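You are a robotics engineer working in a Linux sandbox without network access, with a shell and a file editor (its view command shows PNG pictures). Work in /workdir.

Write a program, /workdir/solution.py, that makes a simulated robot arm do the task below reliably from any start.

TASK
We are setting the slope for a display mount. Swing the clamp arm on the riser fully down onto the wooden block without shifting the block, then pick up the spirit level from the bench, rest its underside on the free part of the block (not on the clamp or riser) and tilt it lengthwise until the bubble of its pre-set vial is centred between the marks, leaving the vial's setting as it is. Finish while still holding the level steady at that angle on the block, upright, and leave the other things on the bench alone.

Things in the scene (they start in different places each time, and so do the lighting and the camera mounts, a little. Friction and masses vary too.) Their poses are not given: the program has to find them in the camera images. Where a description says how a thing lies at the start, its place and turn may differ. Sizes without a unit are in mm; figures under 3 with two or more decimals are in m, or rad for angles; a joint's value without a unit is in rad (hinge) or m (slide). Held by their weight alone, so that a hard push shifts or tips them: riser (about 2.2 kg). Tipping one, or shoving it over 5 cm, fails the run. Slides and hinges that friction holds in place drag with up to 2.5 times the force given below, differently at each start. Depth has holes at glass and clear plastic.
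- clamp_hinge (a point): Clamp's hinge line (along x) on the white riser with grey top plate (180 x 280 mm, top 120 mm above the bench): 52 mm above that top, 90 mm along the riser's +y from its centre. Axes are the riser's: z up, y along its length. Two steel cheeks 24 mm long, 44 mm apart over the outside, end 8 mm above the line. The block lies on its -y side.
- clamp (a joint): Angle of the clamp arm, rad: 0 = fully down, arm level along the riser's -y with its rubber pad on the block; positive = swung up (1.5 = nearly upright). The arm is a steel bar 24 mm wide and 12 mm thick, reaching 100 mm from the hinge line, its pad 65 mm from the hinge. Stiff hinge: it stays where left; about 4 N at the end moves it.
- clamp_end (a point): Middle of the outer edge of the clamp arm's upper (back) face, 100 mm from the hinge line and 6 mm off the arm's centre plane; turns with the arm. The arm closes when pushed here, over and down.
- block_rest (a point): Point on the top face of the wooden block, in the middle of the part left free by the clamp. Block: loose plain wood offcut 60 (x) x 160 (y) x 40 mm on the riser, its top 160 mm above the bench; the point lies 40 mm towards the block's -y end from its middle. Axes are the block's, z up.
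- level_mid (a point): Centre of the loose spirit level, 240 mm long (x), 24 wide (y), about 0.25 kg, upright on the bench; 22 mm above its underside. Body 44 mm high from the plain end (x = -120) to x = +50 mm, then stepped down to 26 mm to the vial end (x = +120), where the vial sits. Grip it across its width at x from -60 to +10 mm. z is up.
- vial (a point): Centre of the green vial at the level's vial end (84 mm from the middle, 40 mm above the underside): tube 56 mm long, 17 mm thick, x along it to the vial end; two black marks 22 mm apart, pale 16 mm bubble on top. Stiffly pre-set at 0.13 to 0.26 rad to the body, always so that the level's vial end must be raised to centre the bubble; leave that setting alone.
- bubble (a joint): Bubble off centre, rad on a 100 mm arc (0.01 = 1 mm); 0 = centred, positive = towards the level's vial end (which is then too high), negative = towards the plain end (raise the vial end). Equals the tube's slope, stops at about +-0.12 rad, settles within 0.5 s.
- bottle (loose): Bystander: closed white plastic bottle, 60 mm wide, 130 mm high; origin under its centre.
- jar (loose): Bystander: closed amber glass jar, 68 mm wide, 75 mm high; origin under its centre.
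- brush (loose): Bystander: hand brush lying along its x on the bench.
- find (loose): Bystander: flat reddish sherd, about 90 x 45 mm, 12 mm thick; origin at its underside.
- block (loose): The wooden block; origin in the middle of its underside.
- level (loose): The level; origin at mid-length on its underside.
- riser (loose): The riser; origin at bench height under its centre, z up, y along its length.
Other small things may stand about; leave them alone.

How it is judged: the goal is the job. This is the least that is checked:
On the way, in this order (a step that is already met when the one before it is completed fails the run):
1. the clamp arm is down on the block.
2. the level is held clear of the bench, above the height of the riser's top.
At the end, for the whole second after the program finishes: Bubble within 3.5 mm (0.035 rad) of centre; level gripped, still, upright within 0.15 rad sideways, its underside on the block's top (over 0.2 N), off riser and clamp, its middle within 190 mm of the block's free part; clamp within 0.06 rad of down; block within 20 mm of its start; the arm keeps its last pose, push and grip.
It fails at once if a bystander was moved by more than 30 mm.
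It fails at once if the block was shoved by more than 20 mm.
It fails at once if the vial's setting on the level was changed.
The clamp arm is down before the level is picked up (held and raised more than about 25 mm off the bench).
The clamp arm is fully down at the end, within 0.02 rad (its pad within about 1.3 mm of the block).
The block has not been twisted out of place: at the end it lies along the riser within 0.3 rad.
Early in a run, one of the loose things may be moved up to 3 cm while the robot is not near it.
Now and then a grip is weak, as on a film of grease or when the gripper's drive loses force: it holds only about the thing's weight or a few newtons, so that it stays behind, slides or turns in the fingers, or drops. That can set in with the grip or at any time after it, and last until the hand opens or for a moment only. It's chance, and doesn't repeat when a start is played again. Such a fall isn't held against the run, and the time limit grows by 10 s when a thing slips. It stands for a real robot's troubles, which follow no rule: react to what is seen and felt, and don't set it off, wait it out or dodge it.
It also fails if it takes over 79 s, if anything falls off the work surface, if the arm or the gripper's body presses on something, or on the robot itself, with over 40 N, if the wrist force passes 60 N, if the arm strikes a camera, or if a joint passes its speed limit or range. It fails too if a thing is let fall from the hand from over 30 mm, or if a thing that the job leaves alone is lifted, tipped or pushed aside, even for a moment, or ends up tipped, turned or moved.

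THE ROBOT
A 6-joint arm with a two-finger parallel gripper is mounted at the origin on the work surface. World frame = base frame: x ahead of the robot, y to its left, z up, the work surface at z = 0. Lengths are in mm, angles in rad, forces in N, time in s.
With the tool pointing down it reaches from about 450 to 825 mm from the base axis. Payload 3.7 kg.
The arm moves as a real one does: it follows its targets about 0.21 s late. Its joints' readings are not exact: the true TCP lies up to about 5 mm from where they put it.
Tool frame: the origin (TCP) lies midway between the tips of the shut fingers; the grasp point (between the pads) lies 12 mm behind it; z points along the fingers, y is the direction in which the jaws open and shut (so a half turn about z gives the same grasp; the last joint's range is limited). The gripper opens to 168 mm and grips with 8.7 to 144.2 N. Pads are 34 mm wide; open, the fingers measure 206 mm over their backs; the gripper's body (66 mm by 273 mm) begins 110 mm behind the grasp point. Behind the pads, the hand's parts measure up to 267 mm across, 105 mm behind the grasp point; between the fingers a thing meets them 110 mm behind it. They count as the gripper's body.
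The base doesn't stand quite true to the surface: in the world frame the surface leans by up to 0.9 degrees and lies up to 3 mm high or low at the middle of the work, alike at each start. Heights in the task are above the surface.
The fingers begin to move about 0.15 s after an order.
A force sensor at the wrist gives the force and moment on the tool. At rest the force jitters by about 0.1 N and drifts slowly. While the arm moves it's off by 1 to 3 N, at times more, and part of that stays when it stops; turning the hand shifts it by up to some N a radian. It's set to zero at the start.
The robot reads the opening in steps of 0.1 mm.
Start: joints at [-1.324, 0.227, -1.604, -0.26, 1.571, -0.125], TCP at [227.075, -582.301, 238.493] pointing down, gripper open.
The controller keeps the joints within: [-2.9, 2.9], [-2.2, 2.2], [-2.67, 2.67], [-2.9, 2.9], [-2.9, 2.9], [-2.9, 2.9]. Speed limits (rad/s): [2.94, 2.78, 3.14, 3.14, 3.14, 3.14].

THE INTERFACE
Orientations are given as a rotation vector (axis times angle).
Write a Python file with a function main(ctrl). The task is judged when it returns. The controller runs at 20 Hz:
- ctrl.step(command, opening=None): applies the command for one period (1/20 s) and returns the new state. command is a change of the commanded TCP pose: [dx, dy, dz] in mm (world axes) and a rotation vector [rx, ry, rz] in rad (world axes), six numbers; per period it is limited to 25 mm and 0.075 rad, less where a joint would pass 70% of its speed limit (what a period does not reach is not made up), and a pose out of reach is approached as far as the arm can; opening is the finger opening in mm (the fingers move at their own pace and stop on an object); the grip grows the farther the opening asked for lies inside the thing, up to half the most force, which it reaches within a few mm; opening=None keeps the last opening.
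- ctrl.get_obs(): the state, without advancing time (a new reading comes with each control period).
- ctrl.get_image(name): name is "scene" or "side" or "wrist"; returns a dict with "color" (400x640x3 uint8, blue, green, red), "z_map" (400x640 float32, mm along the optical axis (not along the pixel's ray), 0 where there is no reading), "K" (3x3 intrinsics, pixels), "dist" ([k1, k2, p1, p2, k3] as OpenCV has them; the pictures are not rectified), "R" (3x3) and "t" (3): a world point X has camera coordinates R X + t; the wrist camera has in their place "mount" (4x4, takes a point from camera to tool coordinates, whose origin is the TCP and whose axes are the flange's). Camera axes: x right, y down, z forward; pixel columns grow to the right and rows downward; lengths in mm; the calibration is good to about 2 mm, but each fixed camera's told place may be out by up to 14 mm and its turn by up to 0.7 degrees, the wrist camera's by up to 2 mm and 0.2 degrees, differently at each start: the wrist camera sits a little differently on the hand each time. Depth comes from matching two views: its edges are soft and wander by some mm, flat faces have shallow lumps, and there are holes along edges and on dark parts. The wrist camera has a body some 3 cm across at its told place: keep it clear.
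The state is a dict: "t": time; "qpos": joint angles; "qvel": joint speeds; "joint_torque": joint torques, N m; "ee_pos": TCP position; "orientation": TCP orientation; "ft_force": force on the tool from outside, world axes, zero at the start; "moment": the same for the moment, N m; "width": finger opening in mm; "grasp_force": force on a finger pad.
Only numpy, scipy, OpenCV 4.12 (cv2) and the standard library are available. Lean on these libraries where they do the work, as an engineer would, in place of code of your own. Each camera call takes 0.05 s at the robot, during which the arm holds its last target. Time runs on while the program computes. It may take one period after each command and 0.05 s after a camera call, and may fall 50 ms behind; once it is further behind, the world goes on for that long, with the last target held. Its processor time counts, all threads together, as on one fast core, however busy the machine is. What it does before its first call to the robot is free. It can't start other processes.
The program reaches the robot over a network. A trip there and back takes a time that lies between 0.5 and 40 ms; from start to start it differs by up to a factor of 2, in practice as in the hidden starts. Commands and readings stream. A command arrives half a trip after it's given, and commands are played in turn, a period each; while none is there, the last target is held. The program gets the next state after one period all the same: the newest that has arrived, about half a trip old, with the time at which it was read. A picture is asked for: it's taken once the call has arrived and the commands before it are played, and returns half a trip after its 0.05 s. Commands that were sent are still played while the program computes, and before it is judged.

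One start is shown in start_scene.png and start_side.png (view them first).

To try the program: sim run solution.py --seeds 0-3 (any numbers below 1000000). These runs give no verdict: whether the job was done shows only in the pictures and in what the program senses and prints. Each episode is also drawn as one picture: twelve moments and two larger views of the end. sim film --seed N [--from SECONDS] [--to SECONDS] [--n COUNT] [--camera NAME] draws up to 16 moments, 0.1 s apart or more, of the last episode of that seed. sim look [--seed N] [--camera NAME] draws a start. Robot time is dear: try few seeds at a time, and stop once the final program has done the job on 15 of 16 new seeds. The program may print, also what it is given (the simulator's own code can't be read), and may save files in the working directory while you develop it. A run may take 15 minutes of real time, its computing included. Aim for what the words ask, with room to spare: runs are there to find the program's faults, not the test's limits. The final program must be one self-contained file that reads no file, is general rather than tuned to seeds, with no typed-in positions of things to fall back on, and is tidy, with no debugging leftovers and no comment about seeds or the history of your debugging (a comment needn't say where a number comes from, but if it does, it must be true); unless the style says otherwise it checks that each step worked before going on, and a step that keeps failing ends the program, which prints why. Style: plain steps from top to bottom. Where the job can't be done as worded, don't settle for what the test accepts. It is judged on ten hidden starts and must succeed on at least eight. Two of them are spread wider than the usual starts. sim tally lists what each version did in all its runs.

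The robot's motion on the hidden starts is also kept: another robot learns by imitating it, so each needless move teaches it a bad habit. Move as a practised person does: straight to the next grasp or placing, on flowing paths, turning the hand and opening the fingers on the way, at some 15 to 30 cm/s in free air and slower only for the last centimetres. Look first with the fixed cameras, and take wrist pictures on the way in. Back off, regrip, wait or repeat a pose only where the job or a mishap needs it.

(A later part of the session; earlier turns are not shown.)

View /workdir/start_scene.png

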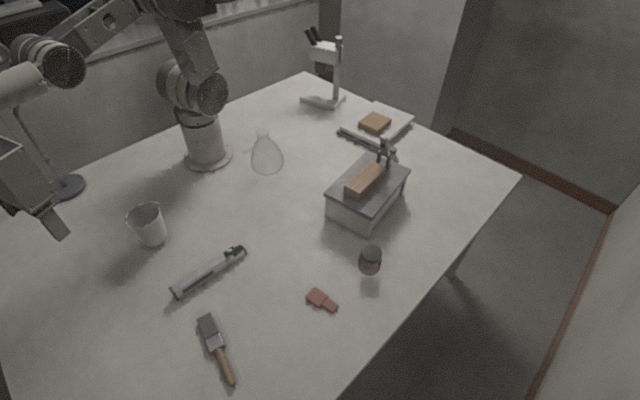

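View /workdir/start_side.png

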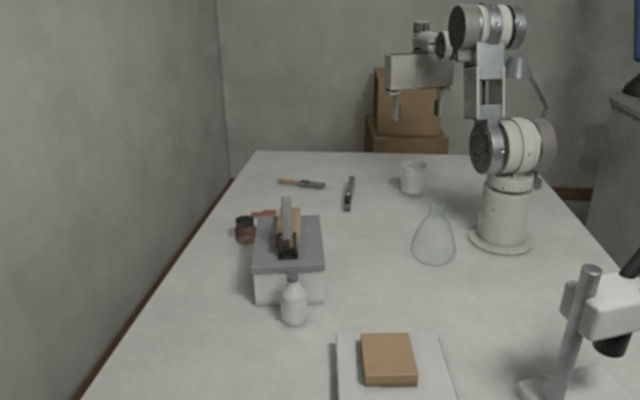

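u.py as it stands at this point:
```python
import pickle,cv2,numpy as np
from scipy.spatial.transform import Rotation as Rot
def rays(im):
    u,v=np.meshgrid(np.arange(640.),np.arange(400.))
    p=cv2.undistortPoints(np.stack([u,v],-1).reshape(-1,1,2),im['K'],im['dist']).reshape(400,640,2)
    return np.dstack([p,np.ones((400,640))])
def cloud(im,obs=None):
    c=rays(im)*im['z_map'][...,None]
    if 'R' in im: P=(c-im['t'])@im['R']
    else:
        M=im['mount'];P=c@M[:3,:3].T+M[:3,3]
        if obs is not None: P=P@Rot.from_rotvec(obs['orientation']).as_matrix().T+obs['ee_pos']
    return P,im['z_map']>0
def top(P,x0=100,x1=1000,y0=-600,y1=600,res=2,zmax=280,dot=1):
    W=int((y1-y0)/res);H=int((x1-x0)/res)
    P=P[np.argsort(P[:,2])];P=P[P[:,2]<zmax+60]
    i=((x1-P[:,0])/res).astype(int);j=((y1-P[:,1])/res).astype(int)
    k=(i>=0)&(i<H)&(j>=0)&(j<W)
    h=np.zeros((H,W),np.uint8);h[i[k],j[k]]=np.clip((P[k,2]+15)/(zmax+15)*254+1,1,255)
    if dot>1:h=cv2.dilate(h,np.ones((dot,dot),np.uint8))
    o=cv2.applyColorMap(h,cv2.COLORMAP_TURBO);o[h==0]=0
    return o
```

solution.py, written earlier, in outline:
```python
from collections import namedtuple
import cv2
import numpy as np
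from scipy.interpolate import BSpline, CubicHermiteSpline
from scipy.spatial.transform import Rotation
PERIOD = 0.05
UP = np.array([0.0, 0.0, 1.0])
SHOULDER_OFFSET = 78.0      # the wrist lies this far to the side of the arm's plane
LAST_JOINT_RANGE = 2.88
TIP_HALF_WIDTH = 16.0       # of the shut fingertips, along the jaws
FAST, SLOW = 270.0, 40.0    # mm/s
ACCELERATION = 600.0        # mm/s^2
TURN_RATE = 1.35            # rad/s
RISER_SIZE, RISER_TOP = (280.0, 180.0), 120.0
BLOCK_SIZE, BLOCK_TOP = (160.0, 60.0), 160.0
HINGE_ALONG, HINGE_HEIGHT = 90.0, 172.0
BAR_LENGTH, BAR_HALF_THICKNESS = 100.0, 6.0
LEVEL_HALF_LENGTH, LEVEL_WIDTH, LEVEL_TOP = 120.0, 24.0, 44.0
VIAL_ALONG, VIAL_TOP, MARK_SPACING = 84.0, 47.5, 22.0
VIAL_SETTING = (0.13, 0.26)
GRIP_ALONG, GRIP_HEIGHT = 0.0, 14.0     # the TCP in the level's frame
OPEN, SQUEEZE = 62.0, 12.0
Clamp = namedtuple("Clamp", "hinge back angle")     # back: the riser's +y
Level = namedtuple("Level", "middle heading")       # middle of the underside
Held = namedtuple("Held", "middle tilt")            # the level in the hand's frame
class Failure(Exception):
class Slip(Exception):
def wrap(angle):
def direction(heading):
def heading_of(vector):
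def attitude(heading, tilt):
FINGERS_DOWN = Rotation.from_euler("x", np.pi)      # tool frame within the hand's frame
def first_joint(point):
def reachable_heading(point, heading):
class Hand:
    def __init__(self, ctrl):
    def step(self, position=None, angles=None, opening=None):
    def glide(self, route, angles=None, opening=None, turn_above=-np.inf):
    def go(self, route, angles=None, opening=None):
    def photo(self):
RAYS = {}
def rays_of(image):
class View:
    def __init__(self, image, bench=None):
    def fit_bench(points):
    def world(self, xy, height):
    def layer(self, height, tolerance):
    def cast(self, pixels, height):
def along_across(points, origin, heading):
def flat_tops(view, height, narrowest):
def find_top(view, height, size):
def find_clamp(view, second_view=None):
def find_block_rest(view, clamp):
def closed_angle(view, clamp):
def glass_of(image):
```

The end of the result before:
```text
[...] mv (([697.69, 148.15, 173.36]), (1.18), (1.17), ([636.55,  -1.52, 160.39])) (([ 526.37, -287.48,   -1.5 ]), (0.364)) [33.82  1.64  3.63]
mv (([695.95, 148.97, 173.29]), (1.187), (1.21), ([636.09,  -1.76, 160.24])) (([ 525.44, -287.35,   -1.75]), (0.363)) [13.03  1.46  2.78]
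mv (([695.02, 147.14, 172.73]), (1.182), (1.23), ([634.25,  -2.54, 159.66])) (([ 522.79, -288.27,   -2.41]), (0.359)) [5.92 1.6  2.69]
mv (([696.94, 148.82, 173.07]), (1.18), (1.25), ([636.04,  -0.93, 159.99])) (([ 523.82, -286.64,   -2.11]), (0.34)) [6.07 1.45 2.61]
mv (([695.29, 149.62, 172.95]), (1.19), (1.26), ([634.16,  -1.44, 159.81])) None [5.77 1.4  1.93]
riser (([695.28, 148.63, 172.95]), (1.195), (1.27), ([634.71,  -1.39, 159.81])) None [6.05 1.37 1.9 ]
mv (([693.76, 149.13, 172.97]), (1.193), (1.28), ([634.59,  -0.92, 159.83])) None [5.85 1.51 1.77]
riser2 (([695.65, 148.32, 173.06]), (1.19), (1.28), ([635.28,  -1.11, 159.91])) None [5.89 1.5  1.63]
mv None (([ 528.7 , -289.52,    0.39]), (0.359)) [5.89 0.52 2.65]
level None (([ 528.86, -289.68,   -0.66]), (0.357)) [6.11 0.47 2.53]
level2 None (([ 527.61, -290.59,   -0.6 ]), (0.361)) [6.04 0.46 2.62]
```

```bash
cd /workdir; cp solution.py base.py; cat > steps1.py <<'E'


def fingertip_at(clamp, angle, radius):
    """The TCP when the fingertips' leading edge is on the bar's back at that angle and radius."""
    outward = np.sin(angle) * UP - np.cos(angle) * clamp.back
    normal = np.cos(angle) * UP + np.sin(angle) * clamp.back
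    return clamp.hinge + radius * outward + BAR_HALF_THICKNESS * normal + TIP_HALF_WIDTH * clamp.back


def main(ctrl):
    hand = Hand(ctrl)
    scene, side = View(ctrl.get_image("scene")), View(ctrl.get_image("side"))
    clamp, level = find_clamp(scene, side), find_level(scene)
    print(clamp, level)
    angles = [reachable_heading(clamp.hinge, heading_of(clamp.back) - np.pi / 2), 0]
    via = clamp.hinge - 130 * clamp.back + 140 * UP
    mid = (hand.position + via) / 2
    mid[:2] *= max(1, 560 / np.hypot(*mid[:2]))
    mid[2] = via[2]
    hand.go([(mid, FAST), (via - 60 * clamp.back, FAST), (via, 200)], angles, 0)
    view = View(hand.photo())
    clamp = find_clamp(view)
    print(clamp, find_block_rest(view, clamp))
    angles = [reachable_heading(clamp.hinge, heading_of(clamp.back) - np.pi / 2), 0]
    sweep = np.linspace(clamp.angle + 0.2, 0.08, 8)
    arc = [(fingertip_at(clamp, a, r), 100) for a, r in zip(sweep, np.linspace(93, 82, 8))]
    over = arc[0][0] + 6 * clamp.back
    over[2] = clamp.hinge[2] + BAR_LENGTH * np.sin(clamp.angle) + 35
    arc[-1] = (arc[-1][0], 8)
    for st in hand.glide([(over, 200)] + arc, angles):
        if np.linalg.norm(st["ft_force"]) > 28: raise Failure("force")
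    for i in range(70):
        st = hand.step(hand.position - 0.3 * UP)
        if st["ft_force"][2] > 20: break
    for i in range(8): hand.step()
    via = level.middle + 175 * UP
    angles = [reachable_heading(level.middle, level.heading), 0]
    done = False
    z0 = hand.position[2]
    for st in hand.glide([(hand.position + 110 * UP, FAST), (via + 90 * UP, FAST), (via, 180)], angles, OPEN):
        if not done and st["ee_pos"][2] > z0 + 50:
            done = True
            v = View(hand.photo(), view.bench)
            rest = find_block_rest(v, clamp)
            print("closed", closed_angle(v, clamp), rest)
    level = find_level(View(hand.photo()))
    print(level)
    grip = level.middle + GRIP_HEIGHT * UP
    angles = [reachable_heading(grip, level.heading), 0]
    hand.go([(grip + 70 * UP, 200), (grip + 30 * UP, 120), (grip, 0)], angles)
    for i in range(14): hand.step(opening=SQUEEZE)
    hand.photo()
    h = angles[0]
    off = wrap(h - heading_of(clamp.back))
    if abs(off) < 1.2: h += np.sign(off) * 1.2 - off
    tilt = 0.14
    arm = np.array([LEVEL_HALF_LENGTH, 0, GRIP_HEIGHT])
    goal = rest + attitude(h, tilt).apply(arm)
    top = goal[2] + 45
    p1 = grip + 120 * UP; p2 = grip + 0.25 * (goal - grip); p2[2] = top + 10
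    for st in hand.glide([(p1, FAST), (p2, FAST), (goal + 45 * UP, 200), (goal + 8 * UP, 8)], [h, tilt], turn_above=150): pass
    hand.photo()
    m0 = hand.state["moment"]
    for i in range(60):
        st = hand.step(hand.position - 0.3 * UP)
        if np.linalg.norm(st["moment"] - m0) > 0.5: break
    for i in range(20): hand.step()
    heel = hand.position - attitude(h, tilt).apply(arm)
    for k in range(6):
        hand.photo()
        for i in range(4):
            tilt += 0.006
            hand.step(heel + attitude(h, tilt).apply(arm), [h, tilt])
        for i in range(12): hand.step()
    hand.photo()
E
cat > harness.py <<'E'


import pickle as _pk, os as _os, time as _tm, traceback as _tb
class _Spy:
    def __init__(s,c): s.c=c;s.log=[];s.pics=[];s.cmd=np.zeros(3);s.op=None
    def get_obs(s): return s.c.get_obs()
    def step(s,cmd,opening=None):
        s.cmd=s.cmd+cmd[:3]
        if opening is not None: s.op=opening
        o=s.c.step(cmd,_inject(s,opening));s.log.append((o,s.cmd,np.array(cmd)));return o
    def get_image(s,n):
        im=s.c.get_image(n);s.pics.append((n,s.c.get_obs()['t'],im));return im
def _inject(s,opening): return opening
_main=main
def main(ctrl):
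    np.set_printoptions(precision=2,suppress=True,linewidth=200,legacy='1.25')
    s=_Spy(ctrl)
    try: _main(s)
    except Exception: print(_tb.format_exc())
    k='%d'%(abs(s.pics[0][2]['t'][0])*1000)
    print('LOG',k,'t=%.1f'%ctrl.get_obs()['t'])
    _pk.dump((s.log,s.pics),open('data/log_%s.pkl'%k,'wb'))
E
cat > run.sh <<'E'
#!/bin/bash
# usage: run.sh seeds files...
s=$1; shift; cat "$@" > dev.py; sim run dev.py --seeds $s | tee log.txt | sed 's/array//g'
python3 - <<'F'
import re,os
for part in re.split(r'(?m)^(?=seed \d+:)',open('log.txt').read()):
    m=re.match(r'seed (\d+):.*?LOG (\d+)',part,re.S)
    if m: os.rename(f'data/log_{m[2]}.pkl',f'data/r{m[1]}.pkl')
F
E
chmod +x run.sh; ./run.sh 4 base.py steps1.py harness.py
```

```text
seed 4: ran (13.66 s, 0.29 s of it while the program computed)
  peaks (forces smoothed over 0.04 s; joint_speed as a share of its limit): {'wrist_N': 28.38, 'joint_speed': 0.3}
  printed:
    Clamp(hinge=([684.61, 149.1 , 179.89]), back=([0.37, 0.93, 0.  ]), angle=1.2817596822460682) Level(middle=([ 499.54, -281.49,    7.52]), heading=0.37384475068250467)
    Clamp(hinge=([715.47, 141.1 , 173.17]), back=([0.38, 0.92, 0.  ]), angle=1.2165133302777984) [636.33  -1.04 160.29]
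    closed -0.2237063164393316 None
    Level(middle=([ 528.53, -289.24,   -0.7 ]), heading=0.36541661816012283)
    Traceback (most recent call last):
      File "/workdir/dev.py", line 424, in main
        try: _main(s)
             ~~~~~^^^
      File "/workdir/dev.py", line 389, in main
        goal = rest + attitude(h, tilt).apply(arm)
               ~~~~~^~~~~~~~~~~~~~~~~~~~~~~~~~~~~~
    TypeError: unsupported operand type(s) for +: 'NoneType' and 'float'
    
    LOG 424751 t=12.2
seed 4 drawn, picture: /workdir/pics/film_14_4.png
1 run
```

```bash
cd /workdir; cat > show.py <<'E'
import sys;from u import *
np.set_printoptions(precision=2,suppress=True,linewidth=200)
s=sys.argv[1];log,pics=pickle.load(open(f'data/r{s}.pkl','rb'))
if len(sys.argv)>2:
    t0,t1,st=float(sys.argv[2]),float(sys.argv[3]),int(sys.argv[4])
    p0=np.array([227.075,-582.301,238.493])
    for o,c,cmd in [l for l in log if t0<=l[0]['t']<=t1][::st]:
        R=Rot.from_rotvec(o['orientation']).as_matrix()
        print('%.2f'%o['t'],o['ee_pos'].round(1),'dz %.1f'%(c+p0-o['ee_pos'])[2],'v %.0f'%(np.linalg.norm(cmd[:3])*20),'F',o['ft_force'].round(1),'Mtool',o['moment']@R,'w %.1f g %.0f'%(o['width'],o['grasp_force']),'tilt %.3f'%np.arcsin(R[2,0]))
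W=[]
for n,t,im in pics:
    if n=='wrist':
        c=im['color'].copy();cv2.putText(c,'%.2f'%t,(10,390),0,1,(0,255,255),2);W.append(c)
W=W[:12]
while len(W)%3:W.append(W[0]*0)
cv2.imwrite('pics/t.png',np.vstack([np.hstack(W[i:i+3]) for i in range(0,len(W),3)]))
E
python3 show.py 4 3.5 8.2 1
```

View /workdir/pics/t.png

View /workdir/pics/film_14_4.png

```text
3.52 [630.3  17.4 321.2] dz -1.5 v 199 F [ 0.2  1.1 -0.1] Mtool [ 0.18 -0.02 -0.02] w 0.4 g 0 tilt 0.001
3.58 [633.5  24.4 321. ] dz -2.1 v 199 F [0.8 0.2 0.3] Mtool [ 0.03 -0.02 -0.  ] w 0.4 g 0 tilt 0.000
3.62 [637.1  31.2 321.2] dz -3.2 v 198 F [-0.3  0.1 -0.1] Mtool [-0.04 -0.04 -0.  ] w 0.4 g 0 tilt 0.001
3.67 [641.3  38.4 321.4] dz -4.5 v 198 F [-0.8 -0.9 -0.3] Mtool [-0.05 -0.02 -0.01] w 0.4 g 0 tilt 0.002
3.73 [645.8  46.1 321.2] dz -5.5 v 198 F [ 1.1 -0.8  1.8] Mtool [-0.04 -0.01 -0.  ] w 0.4 g 0 tilt 0.003
3.77 [650.6  54.2 320.6] dz -6.1 v 198 F [ 0.2 -0.3  0.8] Mtool [-0.01 -0.03 -0.01] w 0.4 g 0 tilt 0.003
3.83 [655.6  62.4 319.6] dz -6.5 v 198 F [ 0.3 -0.8  0.3] Mtool [ 0.02 -0.01 -0.  ] w 0.4 g 0 tilt 0.002
3.88 [660.7  70.6 318.5] dz -6.8 v 198 F [-0.2  0.4 -0.9] Mtool [ 0.03 -0.02 -0.01] w 0.4 g 0 tilt 0.002
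3.92 [666.1  78.8 317.3] dz -7.1 v 197 F [ 0.2 -0.2 -0.5] Mtool [ 0.02 -0.01  0.01] w 0.4 g 0 tilt 0.002
3.98 [671.6  86.9 316. ] dz -7.6 v 197 F [-0.1 -1.2  0.1] Mtool [ 0.02 -0.01  0.  ] w 0.4 g 0 tilt 0.002
4.03 [677.3  94.9 314.6] dz -8.4 v 195 F [ 0.3 -0.5 -0.8] Mtool [ 0.03 -0.01  0.  ] w 0.4 g 0 tilt 0.001
4.08 [683.  102.8 313.1] dz -9.6 v 191 F [ 0.   0.5 -1. ] Mtool [ 0.03 -0.   -0.  ] w 0.4 g 0 tilt 0.001
4.12 [688.8 110.6 311.4] dz -11.0 v 173 F [ 1.  -0.5 -1. ] Mtool [0.04 0.02 0.  ] w 0.4 g 0 tilt 0.001
4.17 [694.5 118.2 309.4] dz -12.4 v 143 F [ 0.8 -2.   0.6] Mtool [0.05 0.02 0.01] w 0.4 g 0 tilt 0.001
4.22 [700.  125.6 306.9] dz -13.6 v 114 F [1.6 0.3 0.3] Mtool [0.1  0.03 0.  ] w 0.4 g 0 tilt 0.001
4.28 [705.  132.3 303.8] dz -14.2 v 89 F [ 1.5  0.9 -0.9] Mtool [0.14 0.04 0.  ] w 0.4 g 0 tilt 0.001
4.33 [709.  138.2 300. ] dz -14.4 v 80 F [ 1.3  0.6 -0.5] Mtool [ 0.18  0.04 -0.  ] w 0.4 g 0 tilt -0.000
4.38 [712.  142.8 295.7] dz -15.1 v 100 F [ 1.2  1.2 -0.3] Mtool [ 0.19  0.03 -0.  ] w 0.4 g 0 tilt -0.002
4.42 [714.4 146.1 291.5] dz -16.8 v 123 F [1.7 0.8 0.1] Mtool [ 0.22  0.04 -0.  ] w 0.4 g 0 tilt -0.002
4.47 [716.3 147.9 287.7] dz -18.2 v 114 F [ 0.9  1.3 -0.2] Mtool [ 0.19  0.04 -0.01] w 0.4 g 0 tilt -0.002
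4.53 [717.6 148.5 284.1] dz -18.1 v 95 F [1.5 1.  0.5] Mtool [0.15 0.07 0.  ] w 0.4 g 0 tilt -0.000
4.58 [717.9 148.1 279.9] dz -15.8 v 81 F [1.1 1.4 0.5] Mtool [ 0.12  0.04 -0.01] w 0.4 g 0 tilt 0.001
4.62 [717.3 147.  275.2] dz -12.6 v 96 F [ 1.2  0.6 -0.5] Mtool [ 0.12  0.02 -0.01] w 0.4 g 0 tilt -0.000
4.67 [716.2 145.  271. ] dz -10.0 v 98 F [ 1.4  0.7 -1. ] Mtool [0.11 0.01 0.01] w 0.4 g 0 tilt -0.001
4.72 [715.1 142.3 267.7] dz -8.7 v 98 F [ 1.2  0.3 -1. ] Mtool [ 0.09  0.   -0.  ] w 0.4 g 0 tilt -0.002
4.78 [713.9 139.  265.3] dz -8.5 v 98 F [ 1.  -0.1 -0. ] Mtool [ 0.08  0.01 -0.01] w 0.4 g 0 tilt -0.001
4.83 [712.6 135.3 263.4] dz -9.0 v 98 F [1.1 0.  0.8] Mtool [ 0.05  0.   -0.  ] w 0.4 g 0 tilt -0.001
4.88 [711.5 132.3 262.2] dz -10.4 v 98 F [1.9 6.3 8.2] Mtool [ 1.47 -0.47  0.09] w 0.4 g 4 tilt 0.000
4.92 [710.4 129.1 261.1] dz -12.2 v 98 F [-0.3  6.4  8.6] Mtool [ 1.42 -0.94  0.12] w 0.4 g 4 tilt 0.002
4.97 [709.  125.4 259.4] dz -13.7 v 98 F [-1.2  5.3  9.9] Mtool [ 1.09 -1.03  0.11] w 0.4 g 4 tilt 0.003
5.03 [707.6 121.6 257.4] dz -15.0 v 98 F [-1.2  4.5 11. ] Mtool [ 0.78 -0.99  0.11] w 0.4 g 4 tilt 0.004
5.08 [706.2 117.8 255. ] dz -16.1 v 98 F [-1.4  4.5 11.6] Mtool [ 0.56 -0.95  0.09] w 0.4 g 4 tilt 0.004
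5.12 [704.8 113.9 252.3] dz -17.0 v 98 F [-0.9  3.  11.1] Mtool [ 0.4  -0.87  0.08] w 0.4 g 4 tilt 0.005
5.17 [703.5 110.  249.2] dz -17.8 v 98 F [-1.2  2.  11.9] Mtool [ 0.16 -0.8   0.06] w 0.4 g 4 tilt 0.005
5.22 [702.1 106.4 245.9] dz -18.6 v 98 F [-0.6  1.  11.2] Mtool [-0.02 -0.71  0.05] w 0.4 g 4 tilt 0.005
5.28 [700.9 102.9 242.4] dz -19.3 v 98 F [-1.2  0.3 12.1] Mtool [-0.22 -0.67  0.04] w 0.4 g 4 tilt 0.006
5.33 [699.7  99.6 238.8] dz -19.9 v 98 F [-1.7 -0.6 12.4] Mtool [-0.48 -0.65  0.02] w 0.4 g 4 tilt 0.006
5.38 [698.6  96.6 234.9] dz -20.5 v 98 F [-2.4 -0.8 12.2] Mtool [-0.62 -0.58  0.01] w 0.4 g 4 tilt 0.006
5.42 [697.5  93.7 230.9] dz -21.0 v 98 F [-2.1 -1.6 11.5] Mtool [-0.77 -0.56  0.  ] w 0.4 g 4 tilt 0.006
5.47 [696.5  91.1 226.7] dz -21.5 v 97 F [-1.7 -2.7 11.1] Mtool [-0.99 -0.51 -0.02] w 0.4 g 4 tilt 0.006
5.53 [695.7  88.7 222.3] dz -21.6 v 92 F [-2.  -3.  10.7] Mtool [-1.18 -0.49 -0.03] w 0.4 g 4 tilt 0.006
5.58 [694.8  86.5 218. ] dz -21.3 v 83 F [-1.8 -3.6 11.2] Mtool [-1.45 -0.43 -0.04] w 0.4 g 4 tilt 0.007
5.62 [694.2  84.6 213.9] dz -20.9 v 74 F [-2.4 -3.9 10.9] Mtool [-1.46 -0.49 -0.04] w 0.4 g 4 tilt 0.007
5.67 [693.6  83.1 209.8] dz -19.9 v 64 F [-2.4 -5.4 11.6] Mtool [-1.79 -0.47 -0.06] w 0.4 g 4 tilt 0.007
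5.72 [693.1  81.8 205.6] dz -18.2 v 49 F [-2.8 -6.4 11.2] Mtool [-2.01 -0.42 -0.08] w 0.4 g 4 tilt 0.007
5.78 [692.6  80.7 201.6] dz -15.4 v 25 F [-2.9 -6.7 10.6] Mtool [-2.09 -0.26 -0.08] w 0.4 g 4 tilt 0.007
5.83 [692.2  79.7 198. ] dz -12.0 v 6 F [-2.5 -7.6  9.5] Mtool [-2.25 -0.12 -0.11] w 0.4 g 4 tilt 0.007
5.88 [691.8  78.9 194.9] dz -9.3 v 6 F [-1.6 -7.9  8.4] Mtool [-2.21  0.18 -0.12] w 0.4 g 4 tilt 0.007
5.92 [691.6  78.5 192.6] dz -7.3 v 6 F [-1.2 -8.   8.1] Mtool [-2.18  0.3  -0.13] w 0.4 g 4 tilt 0.006
5.97 [691.5  78.2 191.1] dz -6.1 v 6 F [-0.9 -8.   8.2] Mtool [-2.25  0.25 -0.13] w 0.4 g 4 tilt 0.006
6.03 [691.5  78.  190.2] dz -5.4 v 6 F [-1.7 -7.8  8.4] Mtool [-2.32  0.12 -0.13] w 0.4 g 4 tilt 0.006
6.08 [691.5  77.9 189.5] dz -5.1 v 6 F [-1.8 -7.2  8.3] Mtool [-2.21  0.04 -0.11] w 0.4 g 4 tilt 0.007
6.12 [691.5  77.9 189.1] dz -4.9 v 6 F [-2.2 -6.9  8.2] Mtool [-2.13 -0.08 -0.11] w 0.4 g 4 tilt 0.007
6.17 [691.5  77.9 188.7] dz -4.8 v 6 F [-1.9 -6.3  8.1] Mtool [-2.01 -0.07 -0.11] w 0.4 g 4 tilt 0.007
6.22 [691.5  77.9 188.3] dz -4.8 v 6 F [-1.9 -6.4  8.5] Mtool [-2.08 -0.1  -0.1 ] w 0.4 g 4 tilt 0.007
6.28 [691.5  77.9 188. ] dz -4.7 v 6 F [-2.2 -6.7  8.4] Mtool [-2.08 -0.1  -0.11] w 0.4 g 4 tilt 0.007
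6.33 [691.5  77.9 187.6] dz -4.7 v 6 F [-2.2 -6.6  8.3] Mtool [-2.06 -0.11 -0.09] w 0.4 g 4 tilt 0.007
6.38 [691.5  77.9 187.3] dz -4.7 v 6 F [-2.2 -6.7  8.3] Mtool [-2.07 -0.09 -0.1 ] w 0.4 g 4 tilt 0.007
6.42 [691.5  77.9 187. ] dz -4.7 v 6 F [-2.2 -6.7  8. ] Mtool [-2.07 -0.09 -0.1 ] w 0.4 g 4 tilt 0.007
6.47 [691.5  77.9 186.7] dz -4.6 v 6 F [-2.2 -6.9  8.1] Mtool [-2.06 -0.09 -0.1 ] w 0.4 g 4 tilt 0.007
6.53 [691.5  77.9 186.4] dz -4.6 v 6 F [-2.  -6.7  8.2] Mtool [-2.06 -0.09 -0.1 ] w 0.4 g 4 tilt 0.007
6.58 [691.5  77.9 186.1] dz -4.6 v 6 F [-2.1 -6.5  8.1] Mtool [-2.05 -0.09 -0.11] w 0.4 g 4 tilt 0.007
6.62 [691.5  77.9 185.8] dz -4.6 v 6 F [-2.1 -6.6  8.3] Mtool [-2.06 -0.09 -0.12] w 0.4 g 4 tilt 0.007
6.67 [691.5  77.9 185.4] dz -4.6 v 6 F [-2.  -6.8  8.2] Mtool [-2.04 -0.09 -0.1 ] w 0.4 g 4 tilt 0.007
6.72 [691.5  77.9 185.1] dz -4.6 v 6 F [-2.  -6.5  8.1] Mtool [-2.06 -0.08 -0.1 ] w 0.4 g 4 tilt 0.007
6.78 [691.5  77.9 184.8] dz -4.6 v 6 F [-2.  -6.6  7.9] Mtool [-2.06 -0.07 -0.1 ] w 0.4 g 4 tilt 0.007
6.83 [691.5  77.9 184.5] dz -4.6 v 6 F [-2.  -6.5  8.2] Mtool [-2.05 -0.08 -0.1 ] w 0.4 g 4 tilt 0.007
6.88 [691.5  77.9 184.2] dz -4.6 v 6 F [-1.8 -6.5  8. ] Mtool [-2.04 -0.08 -0.1 ] w 0.4 g 4 tilt 0.007
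6.92 [691.5  77.9 183.9] dz -4.6 v 6 F [-1.7 -6.5  8.3] Mtool [-2.03 -0.08 -0.1 ] w 0.4 g 4 tilt 0.007
6.97 [691.5  77.9 183.6] dz -4.6 v 6 F [-1.7 -6.8  8.2] Mtool [-2.04 -0.07 -0.1 ] w 0.4 g 4 tilt 0.007
7.03 [691.5  77.9 183.3] dz -4.6 v 6 F [-2.  -6.6  8.2] Mtool [-2.04 -0.09 -0.1 ] w 0.4 g 4 tilt 0.007
7.08 [691.5  77.9 183. ] dz -4.6 v 6 F [-2.1 -6.7  8.2] Mtool [-2.03 -0.08 -0.09] w 0.4 g 4 tilt 0.007
7.12 [691.5  78.  182.8] dz -4.6 v 6 F [-2.3 -6.9  8.8] Mtool [-2.01 -0.21 -0.09] w 0.4 g 4 tilt 0.007
7.17 [691.5  78.  182.5] dz -4.7 v 6 F [-3.8 -6.4 10.4] Mtool [-2.02 -0.61 -0.12] w 0.4 g 5 tilt 0.007
7.22 [691.6  78.  182.3] dz -4.8 v 6 F [-4.9 -6.4 11.6] Mtool [-2.05 -0.92 -0.13] w 0.4 g 6 tilt 0.007
7.28 [691.6  78.  182.1] dz -4.9 v 6 F [-5.2 -6.3 12.2] Mtool [-2.   -1.02 -0.15] w 0.4 g 6 tilt 0.007
7.33 [691.7  78.1 182. ] dz -5.1 v 6 F [-5.2 -5.8 14.6] Mtool [-1.92 -1.18 -0.15] w 0.4 g 7 tilt 0.008
7.38 [691.9  78.2 182. ] dz -5.4 v 6 F [-5.7 -5.4 15.3] Mtool [-1.83 -1.27 -0.14] w 0.4 g 8 tilt 0.008
7.42 [692.1  78.3 182. ] dz -5.7 v 6 F [-6.6 -5.1 17.4] Mtool [-1.87 -1.55 -0.14] w 0.4 g 9 tilt 0.008
7.47 [692.2  78.4 182. ] dz -6.0 v 6 F [-7.1 -4.8 19. ] Mtool [-1.87 -1.71 -0.13] w 0.4 g 9 tilt 0.009
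7.53 [692.4  78.4 182. ] dz -6.2 v 6 F [-7.6 -4.8 20.7] Mtool [-1.88 -1.91 -0.13] w 0.4 g 10 tilt 0.009
7.58 [692.5  78.5 181.9] dz -6.2 v 0 F [-8.2 -4.5 22.3] Mtool [-1.88 -2.07 -0.1 ] w 0.4 g 11 tilt 0.010
7.62 [692.7  78.5 181.9] dz -6.2 v 0 F [-8.5 -4.3 23.6] Mtool [-1.87 -2.2  -0.11] w 0.4 g 12 tilt 0.010
7.67 [692.8  78.6 181.9] dz -6.2 v 0 F [-8.6 -4.1 24.4] Mtool [-1.87 -2.28 -0.1 ] w 0.4 g 12 tilt 0.011
7.72 [692.9  78.6 181.9] dz -6.2 v 0 F [-8.9 -4.1 24.8] Mtool [-1.88 -2.33 -0.09] w 0.4 g 12 tilt 0.011
7.78 [693.   78.6 181.9] dz -6.2 v 0 F [-9.  -4.2 25. ] Mtool [-1.88 -2.37 -0.09] w 0.4 g 13 tilt 0.011
7.83 [693.   78.6 181.9] dz -6.2 v 0 F [-8.9 -4.2 25.1] Mtool [-1.88 -2.38 -0.09] w 0.4 g 13 tilt 0.011
7.88 [693.   78.6 181.9] dz -6.2 v 0 F [-9.  -4.1 25.2] Mtool [-1.87 -2.39 -0.08] w 0.4 g 13 tilt 0.011
7.92 [693.   78.6 181.9] dz -6.2 v 0 F [-9.  -4.1 25.2] Mtool [-1.88 -2.4  -0.09] w 0.4 g 13 tilt 0.011
7.97 [693.   78.6 181.9] dz -4.9 v 25 F [-9.  -4.  25.2] Mtool [-1.87 -2.4  -0.08] w 0.4 g 13 tilt 0.011
8.03 [693.   78.6 181.9] dz -3.2 v 35 F [-9.1 -4.  25.3] Mtool [-1.86 -2.4  -0.08] w 0.4 g 13 tilt 0.011
8.07 [693.   78.6 181.9] dz 0.4 v 72 F [-8.  -4.  25.5] Mtool [-1.72 -2.15 -0.07] w 0.4 g 13 tilt 0.011
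8.12 [692.8  77.8 181.9] dz 5.5 v 103 F [ -3.8 -11.9  21.8] Mtool [-3.05 -0.23 -0.15] w 3.6 g 11 tilt 0.011
8.18 [692.1  77.3 182.2] dz 11.8 v 132 F [ 1.1 -9.3  8. ] Mtool [-1.86  0.88 -0.04] w 9.9 g 4 tilt 0.009
```

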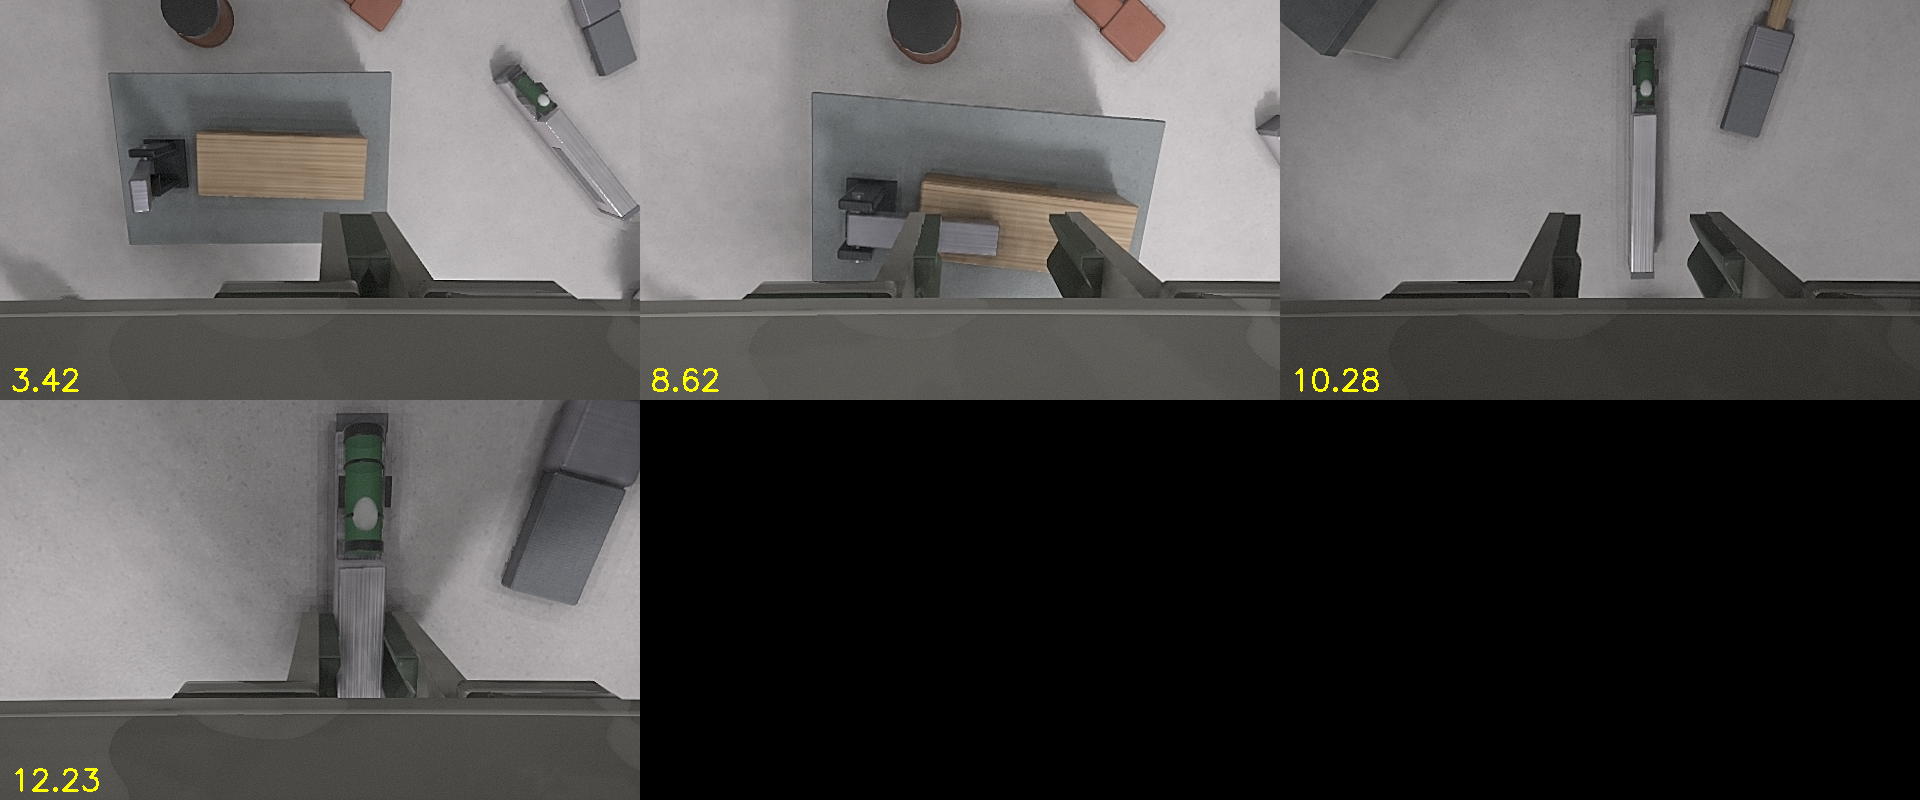

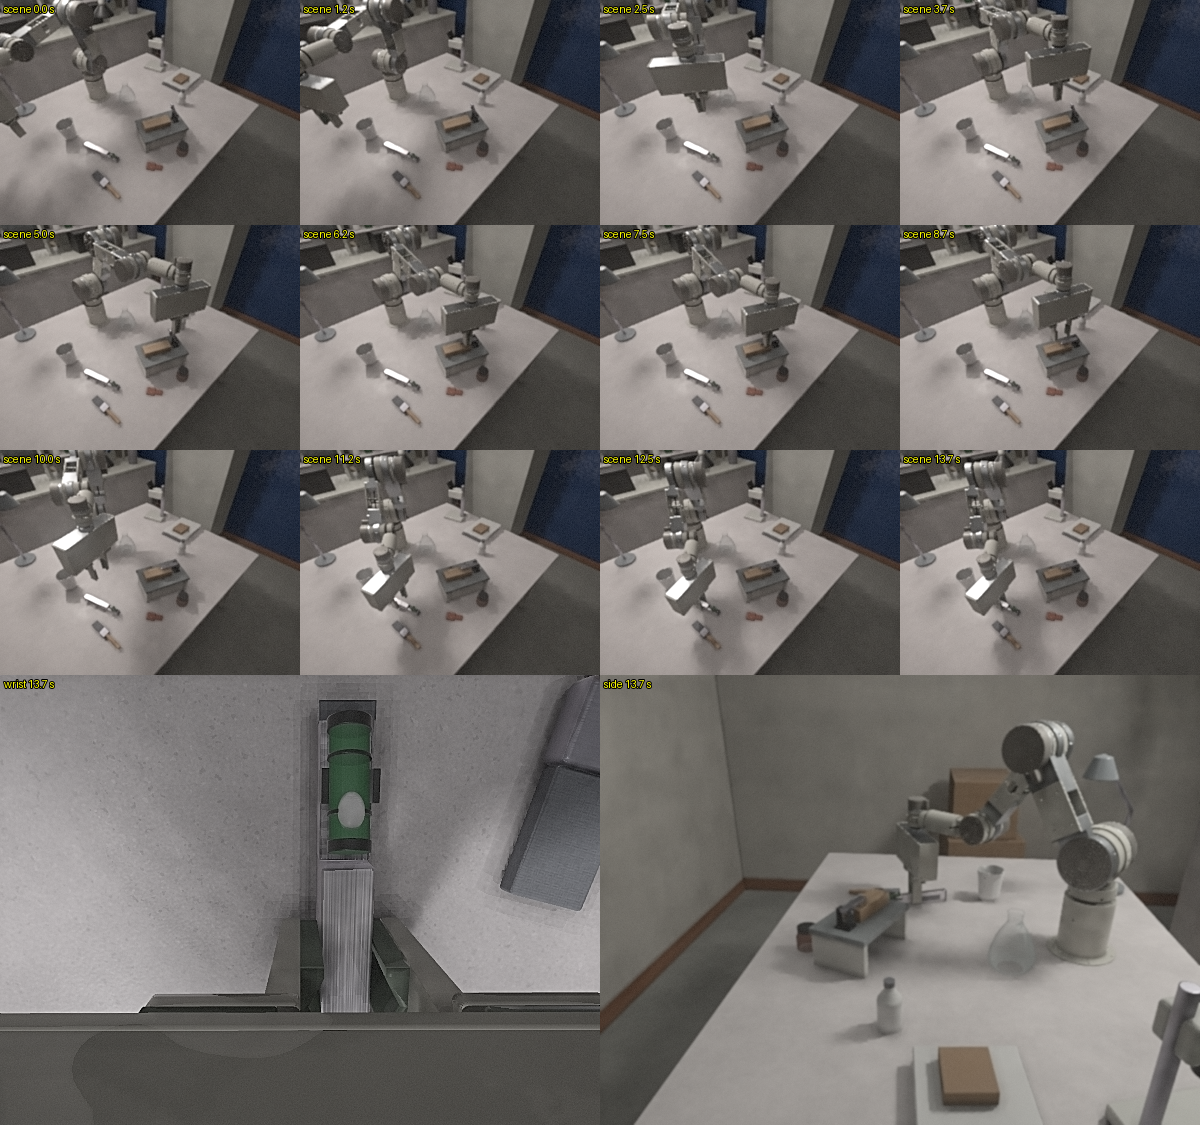

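```bash
cd /workdir; python3 - <<'E'
import pickle,cv2,numpy as np
from solution import *
from u import top
log,pics=pickle.load(open('data/r4.pkl','rb'))
im=pics[2][2];v=View(im);print(v.bench,im['position'])
for h in (120,160):print(list(flat_tops(v,h,18)),list(flat_tops(v,h,10)))
P=v.points;a=top(P,450,850,-200,300,1,dot=2);b=top(P[np.abs(P[:,2]-120)<5],450,850,-200,300,1,dot=2)
v2=View(pics[3][2]);c=top(v2.points,450,850,-200,300,1,dot=2)
cv2.imwrite('pics/t.png',np.hstack([a,b,c]))
E
```

View /workdir/pics/t.png

```text
[-0.00436625  0.00860584  3.07650148] [618.01096769 -10.98259572 321.81992152]
[(array([694.00480547, 129.52006745]), np.float64(3.141592653589793), array([20. , 17.5])), (array([624.54493799, 117.18089509]), np.float64(1.1712808842861147), array([211.83618546,  69.40079212])), (array([681.19785585,  57.88175035]), np.float64(1.180189291290484), array([281.61888123, 143.05314064]))] [(array([712.75480547, 187.02006745]), np.float64(3.141592653589793), array([17.5, 12.5])), (array([623.64908495, 115.05916047]), np.float64(1.1712808842861147), array([216.44245148,  69.40079212])), (array([679.81472292,  58.45126557]), np.float64(1.180189291290484), array([281.61888123, 146.04474068]))]
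[(array([652.57371739,  35.50811218]), np.float64(1.1525720444702534), array([160.93236923,  63.20530415]))] [(array([652.57371739,  35.50811218]), np.float64(1.1525720444702534), array([160.93236923,  63.20530415]))]
```

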